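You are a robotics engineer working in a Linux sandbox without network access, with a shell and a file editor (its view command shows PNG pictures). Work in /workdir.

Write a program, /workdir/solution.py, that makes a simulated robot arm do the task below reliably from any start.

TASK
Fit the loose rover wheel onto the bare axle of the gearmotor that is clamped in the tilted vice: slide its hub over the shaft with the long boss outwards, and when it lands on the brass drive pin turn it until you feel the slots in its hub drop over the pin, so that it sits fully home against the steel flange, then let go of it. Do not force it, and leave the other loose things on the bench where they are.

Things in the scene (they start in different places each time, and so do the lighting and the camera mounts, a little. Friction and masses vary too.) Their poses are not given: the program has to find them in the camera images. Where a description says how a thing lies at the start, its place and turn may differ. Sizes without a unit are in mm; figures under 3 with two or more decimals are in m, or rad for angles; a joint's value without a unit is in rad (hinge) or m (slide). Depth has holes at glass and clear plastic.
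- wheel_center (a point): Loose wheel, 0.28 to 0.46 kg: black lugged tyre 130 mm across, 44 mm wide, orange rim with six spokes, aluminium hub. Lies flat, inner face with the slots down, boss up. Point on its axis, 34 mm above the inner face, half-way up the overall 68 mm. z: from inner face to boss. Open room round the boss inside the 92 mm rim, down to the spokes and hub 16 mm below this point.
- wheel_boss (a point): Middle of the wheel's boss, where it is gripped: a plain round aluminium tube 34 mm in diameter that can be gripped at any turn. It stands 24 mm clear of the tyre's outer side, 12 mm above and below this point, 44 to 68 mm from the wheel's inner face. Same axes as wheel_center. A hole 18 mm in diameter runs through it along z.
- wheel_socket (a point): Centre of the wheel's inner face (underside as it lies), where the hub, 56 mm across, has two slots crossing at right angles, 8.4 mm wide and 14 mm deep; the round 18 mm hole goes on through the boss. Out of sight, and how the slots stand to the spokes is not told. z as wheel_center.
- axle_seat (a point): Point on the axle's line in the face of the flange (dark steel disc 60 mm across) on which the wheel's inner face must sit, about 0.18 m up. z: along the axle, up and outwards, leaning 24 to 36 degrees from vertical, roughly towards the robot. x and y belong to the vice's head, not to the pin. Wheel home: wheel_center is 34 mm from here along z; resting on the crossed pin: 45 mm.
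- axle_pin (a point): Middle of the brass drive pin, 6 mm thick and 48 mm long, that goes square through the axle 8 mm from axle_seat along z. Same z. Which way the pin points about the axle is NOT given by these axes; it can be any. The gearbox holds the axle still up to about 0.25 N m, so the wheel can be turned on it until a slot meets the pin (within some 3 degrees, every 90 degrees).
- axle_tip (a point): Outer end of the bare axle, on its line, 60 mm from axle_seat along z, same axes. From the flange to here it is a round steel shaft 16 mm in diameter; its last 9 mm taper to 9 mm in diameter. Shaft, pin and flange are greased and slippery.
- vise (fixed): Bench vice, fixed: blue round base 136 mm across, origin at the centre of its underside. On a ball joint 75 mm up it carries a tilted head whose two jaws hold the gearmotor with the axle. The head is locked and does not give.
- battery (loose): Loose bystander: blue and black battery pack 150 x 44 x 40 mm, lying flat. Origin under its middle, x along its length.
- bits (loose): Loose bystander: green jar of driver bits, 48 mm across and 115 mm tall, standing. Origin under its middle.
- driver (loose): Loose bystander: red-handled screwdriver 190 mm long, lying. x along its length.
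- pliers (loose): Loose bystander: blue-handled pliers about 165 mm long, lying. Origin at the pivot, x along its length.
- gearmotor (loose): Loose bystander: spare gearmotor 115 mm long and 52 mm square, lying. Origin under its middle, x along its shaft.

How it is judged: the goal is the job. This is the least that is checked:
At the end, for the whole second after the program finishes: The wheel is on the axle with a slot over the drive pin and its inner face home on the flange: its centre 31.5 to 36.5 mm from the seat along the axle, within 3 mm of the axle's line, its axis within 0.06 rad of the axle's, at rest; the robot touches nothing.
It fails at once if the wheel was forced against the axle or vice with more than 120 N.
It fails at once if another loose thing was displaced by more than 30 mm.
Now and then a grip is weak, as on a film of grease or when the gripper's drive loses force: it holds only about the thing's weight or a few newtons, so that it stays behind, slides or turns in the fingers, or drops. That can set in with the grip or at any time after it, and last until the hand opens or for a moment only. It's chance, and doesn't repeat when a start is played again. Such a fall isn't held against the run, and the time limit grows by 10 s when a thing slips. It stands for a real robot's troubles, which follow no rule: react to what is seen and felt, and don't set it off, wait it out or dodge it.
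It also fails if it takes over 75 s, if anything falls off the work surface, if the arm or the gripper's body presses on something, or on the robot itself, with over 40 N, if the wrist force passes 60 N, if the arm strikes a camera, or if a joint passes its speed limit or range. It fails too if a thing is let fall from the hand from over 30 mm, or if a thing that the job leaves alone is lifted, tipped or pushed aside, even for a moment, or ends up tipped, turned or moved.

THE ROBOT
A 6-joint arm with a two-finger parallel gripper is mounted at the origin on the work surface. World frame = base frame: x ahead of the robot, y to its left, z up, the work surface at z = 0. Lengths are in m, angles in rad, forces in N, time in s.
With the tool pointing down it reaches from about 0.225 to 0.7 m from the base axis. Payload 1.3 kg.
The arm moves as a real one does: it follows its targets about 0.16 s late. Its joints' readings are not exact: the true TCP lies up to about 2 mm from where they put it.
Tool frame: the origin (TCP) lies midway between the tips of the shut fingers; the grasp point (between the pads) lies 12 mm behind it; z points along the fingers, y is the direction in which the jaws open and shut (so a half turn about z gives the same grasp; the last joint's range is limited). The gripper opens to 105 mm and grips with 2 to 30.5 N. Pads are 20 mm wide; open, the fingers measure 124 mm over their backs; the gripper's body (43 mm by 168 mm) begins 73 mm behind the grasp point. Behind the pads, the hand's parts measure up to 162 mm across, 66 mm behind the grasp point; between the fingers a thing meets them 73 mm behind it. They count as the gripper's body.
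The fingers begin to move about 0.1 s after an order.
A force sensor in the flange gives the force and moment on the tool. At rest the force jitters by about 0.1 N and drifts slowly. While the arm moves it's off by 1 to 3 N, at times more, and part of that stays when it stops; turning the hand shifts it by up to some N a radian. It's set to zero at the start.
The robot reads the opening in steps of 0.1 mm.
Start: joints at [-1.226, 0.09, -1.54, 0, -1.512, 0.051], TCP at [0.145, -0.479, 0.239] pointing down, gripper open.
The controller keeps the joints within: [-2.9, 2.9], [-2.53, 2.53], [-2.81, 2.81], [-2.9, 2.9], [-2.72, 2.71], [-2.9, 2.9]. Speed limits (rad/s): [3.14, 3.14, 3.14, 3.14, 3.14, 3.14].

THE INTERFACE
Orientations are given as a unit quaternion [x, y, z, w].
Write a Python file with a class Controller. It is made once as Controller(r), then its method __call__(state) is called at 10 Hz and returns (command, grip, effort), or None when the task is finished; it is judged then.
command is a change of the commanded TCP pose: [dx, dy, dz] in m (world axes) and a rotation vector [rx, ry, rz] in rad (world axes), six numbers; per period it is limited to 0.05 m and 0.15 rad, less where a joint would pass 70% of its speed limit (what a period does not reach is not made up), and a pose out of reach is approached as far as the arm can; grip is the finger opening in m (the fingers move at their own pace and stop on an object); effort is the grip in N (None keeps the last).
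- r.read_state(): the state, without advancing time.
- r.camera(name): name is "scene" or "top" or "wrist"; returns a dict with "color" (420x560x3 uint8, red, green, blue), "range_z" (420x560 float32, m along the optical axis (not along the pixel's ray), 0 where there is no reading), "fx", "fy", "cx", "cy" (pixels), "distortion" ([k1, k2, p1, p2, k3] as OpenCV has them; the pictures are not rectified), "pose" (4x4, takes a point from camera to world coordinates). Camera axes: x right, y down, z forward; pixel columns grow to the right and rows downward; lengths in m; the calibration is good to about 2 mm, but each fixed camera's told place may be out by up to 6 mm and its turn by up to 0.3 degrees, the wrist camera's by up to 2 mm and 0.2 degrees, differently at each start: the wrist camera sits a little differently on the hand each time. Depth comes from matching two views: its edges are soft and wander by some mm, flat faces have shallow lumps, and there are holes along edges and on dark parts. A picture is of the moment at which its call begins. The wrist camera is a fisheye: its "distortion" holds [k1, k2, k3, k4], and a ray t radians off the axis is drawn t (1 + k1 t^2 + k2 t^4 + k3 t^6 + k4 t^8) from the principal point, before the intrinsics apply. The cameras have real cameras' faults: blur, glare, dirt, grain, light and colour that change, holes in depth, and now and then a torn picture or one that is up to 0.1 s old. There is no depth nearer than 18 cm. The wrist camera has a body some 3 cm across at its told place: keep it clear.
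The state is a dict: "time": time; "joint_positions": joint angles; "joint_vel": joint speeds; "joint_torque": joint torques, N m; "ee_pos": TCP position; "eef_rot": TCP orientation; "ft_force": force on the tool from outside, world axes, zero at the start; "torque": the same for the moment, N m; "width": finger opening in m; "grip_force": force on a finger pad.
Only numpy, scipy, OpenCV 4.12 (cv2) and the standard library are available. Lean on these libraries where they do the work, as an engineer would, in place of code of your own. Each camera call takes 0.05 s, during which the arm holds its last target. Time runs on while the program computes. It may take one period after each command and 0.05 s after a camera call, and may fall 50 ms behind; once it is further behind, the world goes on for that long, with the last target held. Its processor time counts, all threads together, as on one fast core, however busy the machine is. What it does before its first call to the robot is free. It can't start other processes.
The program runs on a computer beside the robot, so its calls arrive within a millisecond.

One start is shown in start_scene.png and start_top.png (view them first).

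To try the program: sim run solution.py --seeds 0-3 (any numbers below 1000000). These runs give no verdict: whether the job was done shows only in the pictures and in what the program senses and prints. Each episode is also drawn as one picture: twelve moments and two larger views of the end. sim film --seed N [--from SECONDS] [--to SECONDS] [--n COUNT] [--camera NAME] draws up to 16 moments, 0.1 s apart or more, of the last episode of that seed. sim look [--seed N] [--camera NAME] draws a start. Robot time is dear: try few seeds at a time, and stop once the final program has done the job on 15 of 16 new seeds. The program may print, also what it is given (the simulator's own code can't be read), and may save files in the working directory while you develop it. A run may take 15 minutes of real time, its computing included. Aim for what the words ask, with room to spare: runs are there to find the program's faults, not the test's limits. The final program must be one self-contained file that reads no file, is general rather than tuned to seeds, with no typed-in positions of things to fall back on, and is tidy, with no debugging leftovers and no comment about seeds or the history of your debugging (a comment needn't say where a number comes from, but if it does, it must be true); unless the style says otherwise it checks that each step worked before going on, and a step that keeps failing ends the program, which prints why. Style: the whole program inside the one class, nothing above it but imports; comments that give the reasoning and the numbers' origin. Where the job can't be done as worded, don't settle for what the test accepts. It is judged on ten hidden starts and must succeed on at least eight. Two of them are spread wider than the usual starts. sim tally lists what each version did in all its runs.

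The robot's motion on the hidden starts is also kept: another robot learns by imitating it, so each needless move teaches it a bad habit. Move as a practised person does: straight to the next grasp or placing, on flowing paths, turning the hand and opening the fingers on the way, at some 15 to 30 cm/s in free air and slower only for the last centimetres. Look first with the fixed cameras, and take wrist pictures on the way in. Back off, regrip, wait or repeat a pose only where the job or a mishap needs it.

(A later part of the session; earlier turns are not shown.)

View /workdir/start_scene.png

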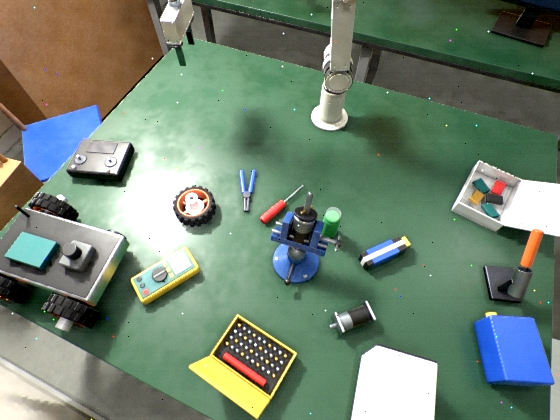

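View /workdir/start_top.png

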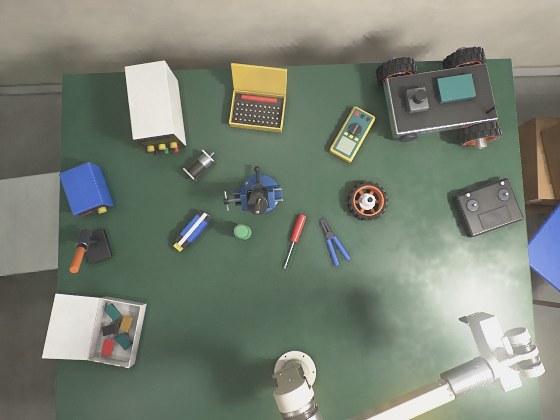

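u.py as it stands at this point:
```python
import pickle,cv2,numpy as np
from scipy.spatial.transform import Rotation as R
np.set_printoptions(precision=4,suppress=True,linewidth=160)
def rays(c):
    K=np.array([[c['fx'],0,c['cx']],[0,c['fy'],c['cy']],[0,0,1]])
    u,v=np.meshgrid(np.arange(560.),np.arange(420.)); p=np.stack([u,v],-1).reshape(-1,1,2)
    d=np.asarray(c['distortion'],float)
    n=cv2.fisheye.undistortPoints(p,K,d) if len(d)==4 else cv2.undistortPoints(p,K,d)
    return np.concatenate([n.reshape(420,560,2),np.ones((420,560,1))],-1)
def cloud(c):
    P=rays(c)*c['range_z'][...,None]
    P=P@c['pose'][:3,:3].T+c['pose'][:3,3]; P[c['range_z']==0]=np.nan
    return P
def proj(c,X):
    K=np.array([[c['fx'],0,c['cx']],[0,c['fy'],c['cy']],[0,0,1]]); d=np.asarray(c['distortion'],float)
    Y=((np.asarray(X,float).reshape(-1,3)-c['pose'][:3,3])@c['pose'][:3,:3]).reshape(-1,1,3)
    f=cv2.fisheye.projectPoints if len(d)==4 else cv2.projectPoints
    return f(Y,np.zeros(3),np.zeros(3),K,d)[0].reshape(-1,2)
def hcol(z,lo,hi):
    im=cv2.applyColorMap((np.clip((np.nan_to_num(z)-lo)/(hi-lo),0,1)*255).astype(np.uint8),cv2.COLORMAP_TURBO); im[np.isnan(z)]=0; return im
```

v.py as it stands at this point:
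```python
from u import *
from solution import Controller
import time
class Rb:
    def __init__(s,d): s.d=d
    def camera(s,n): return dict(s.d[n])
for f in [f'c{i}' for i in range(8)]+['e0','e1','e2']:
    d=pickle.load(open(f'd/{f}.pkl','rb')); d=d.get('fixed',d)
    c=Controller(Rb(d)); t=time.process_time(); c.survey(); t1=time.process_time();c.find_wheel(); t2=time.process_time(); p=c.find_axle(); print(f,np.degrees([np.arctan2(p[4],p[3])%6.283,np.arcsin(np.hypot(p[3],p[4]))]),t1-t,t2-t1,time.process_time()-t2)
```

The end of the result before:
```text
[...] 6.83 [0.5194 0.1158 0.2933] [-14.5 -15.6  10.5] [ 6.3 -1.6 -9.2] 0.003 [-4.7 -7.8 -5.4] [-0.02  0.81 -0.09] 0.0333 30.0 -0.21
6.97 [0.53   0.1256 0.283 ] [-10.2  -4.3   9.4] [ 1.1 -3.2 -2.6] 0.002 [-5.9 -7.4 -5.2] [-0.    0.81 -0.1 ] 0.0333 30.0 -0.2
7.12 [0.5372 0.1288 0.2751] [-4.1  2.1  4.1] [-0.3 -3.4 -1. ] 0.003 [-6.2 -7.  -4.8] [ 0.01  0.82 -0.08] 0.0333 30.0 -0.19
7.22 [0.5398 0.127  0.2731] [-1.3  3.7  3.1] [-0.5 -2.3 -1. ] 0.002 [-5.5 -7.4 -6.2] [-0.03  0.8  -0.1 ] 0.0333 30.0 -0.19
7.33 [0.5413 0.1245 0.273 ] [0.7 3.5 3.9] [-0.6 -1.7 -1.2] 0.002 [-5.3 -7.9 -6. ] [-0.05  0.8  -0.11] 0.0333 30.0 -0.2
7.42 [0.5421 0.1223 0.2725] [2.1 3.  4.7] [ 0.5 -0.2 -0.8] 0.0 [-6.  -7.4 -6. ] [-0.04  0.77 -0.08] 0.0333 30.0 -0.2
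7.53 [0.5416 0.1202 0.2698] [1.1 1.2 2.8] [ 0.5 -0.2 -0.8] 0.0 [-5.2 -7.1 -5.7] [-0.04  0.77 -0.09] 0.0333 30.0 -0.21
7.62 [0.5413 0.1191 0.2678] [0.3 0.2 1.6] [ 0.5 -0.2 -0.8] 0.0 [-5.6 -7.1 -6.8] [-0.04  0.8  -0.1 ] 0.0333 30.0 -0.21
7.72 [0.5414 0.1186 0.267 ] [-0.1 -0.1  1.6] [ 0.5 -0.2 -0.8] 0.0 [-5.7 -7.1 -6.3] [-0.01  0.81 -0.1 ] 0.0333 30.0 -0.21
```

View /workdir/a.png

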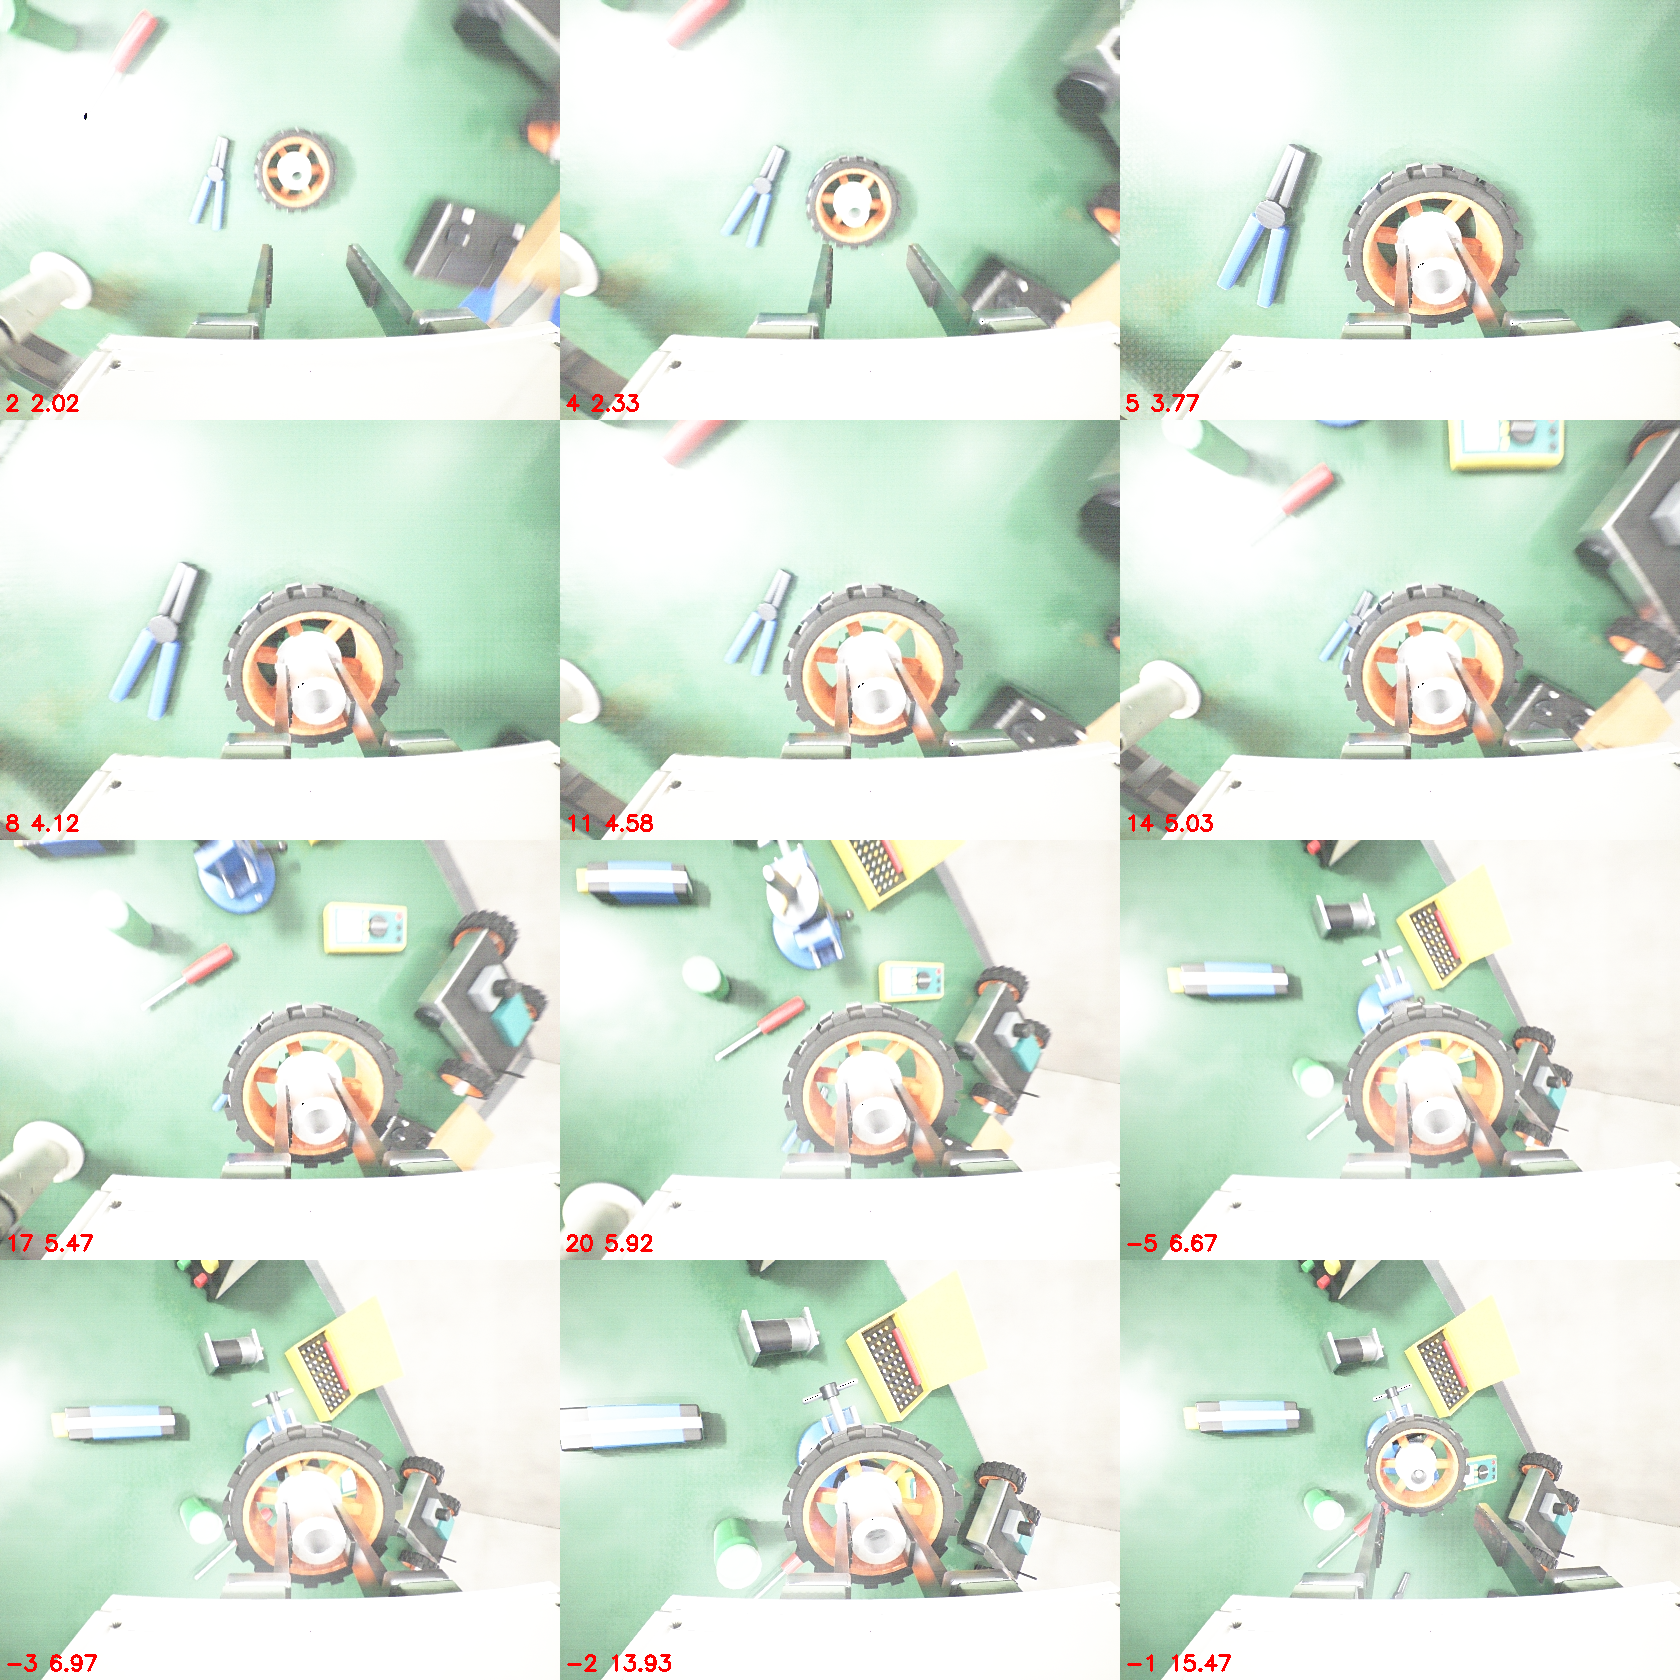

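```bash
cd /workdir; cat > v.py <<'E'
from u import *
import glob
out=[]
for f in sorted(glob.glob('d/r*.pkl')):
    d=pickle.load(open(f,'rb')); W=[p for p in d['pics'] if p[0]=='wrist']
    row=[]
    for i in (5,-3):
        _,st,c=W[i]; Rt=R.from_quat(st['eef_rot']); hold=W[5][1]['ee_pos'][2]+.001
        a,r=np.meshgrid(np.radians(np.arange(-180,180,1.)),np.arange(30,70,.25)*1e-3)
        P=np.stack([r*np.cos(a),r*np.sin(a),0*a+hold-.044],-1).reshape(-1,3)
        uv=proj(c,Rt.apply(P)+st['ee_pos']).reshape(*a.shape,2).astype(np.float32)
        im=cv2.remap(c['color'],uv[...,0],uv[...,1],cv2.INTER_LINEAR)
        o=np.clip(im[...,0].astype(int)-im[...,2],0,127).astype(np.uint8)*2
        im=np.hstack([im[...,::-1],np.dstack([o]*3)]); im[::40,::4]=(255,0,0)
        out.append(cv2.resize(im,None,fx=2,fy=2))
cv2.imwrite('a.png',np.vstack(out))
E
python3 v.py
```

View /workdir/a.png

```text
Traceback (most recent call last):
  File "/workdir/v.py", line 5, in <module>
    d=pickle.load(open(f,'rb')); W=[p for p in d['pics'] if p[0]=='wrist']
                                               ~^^^^^^^^
KeyError: 'pics'
```

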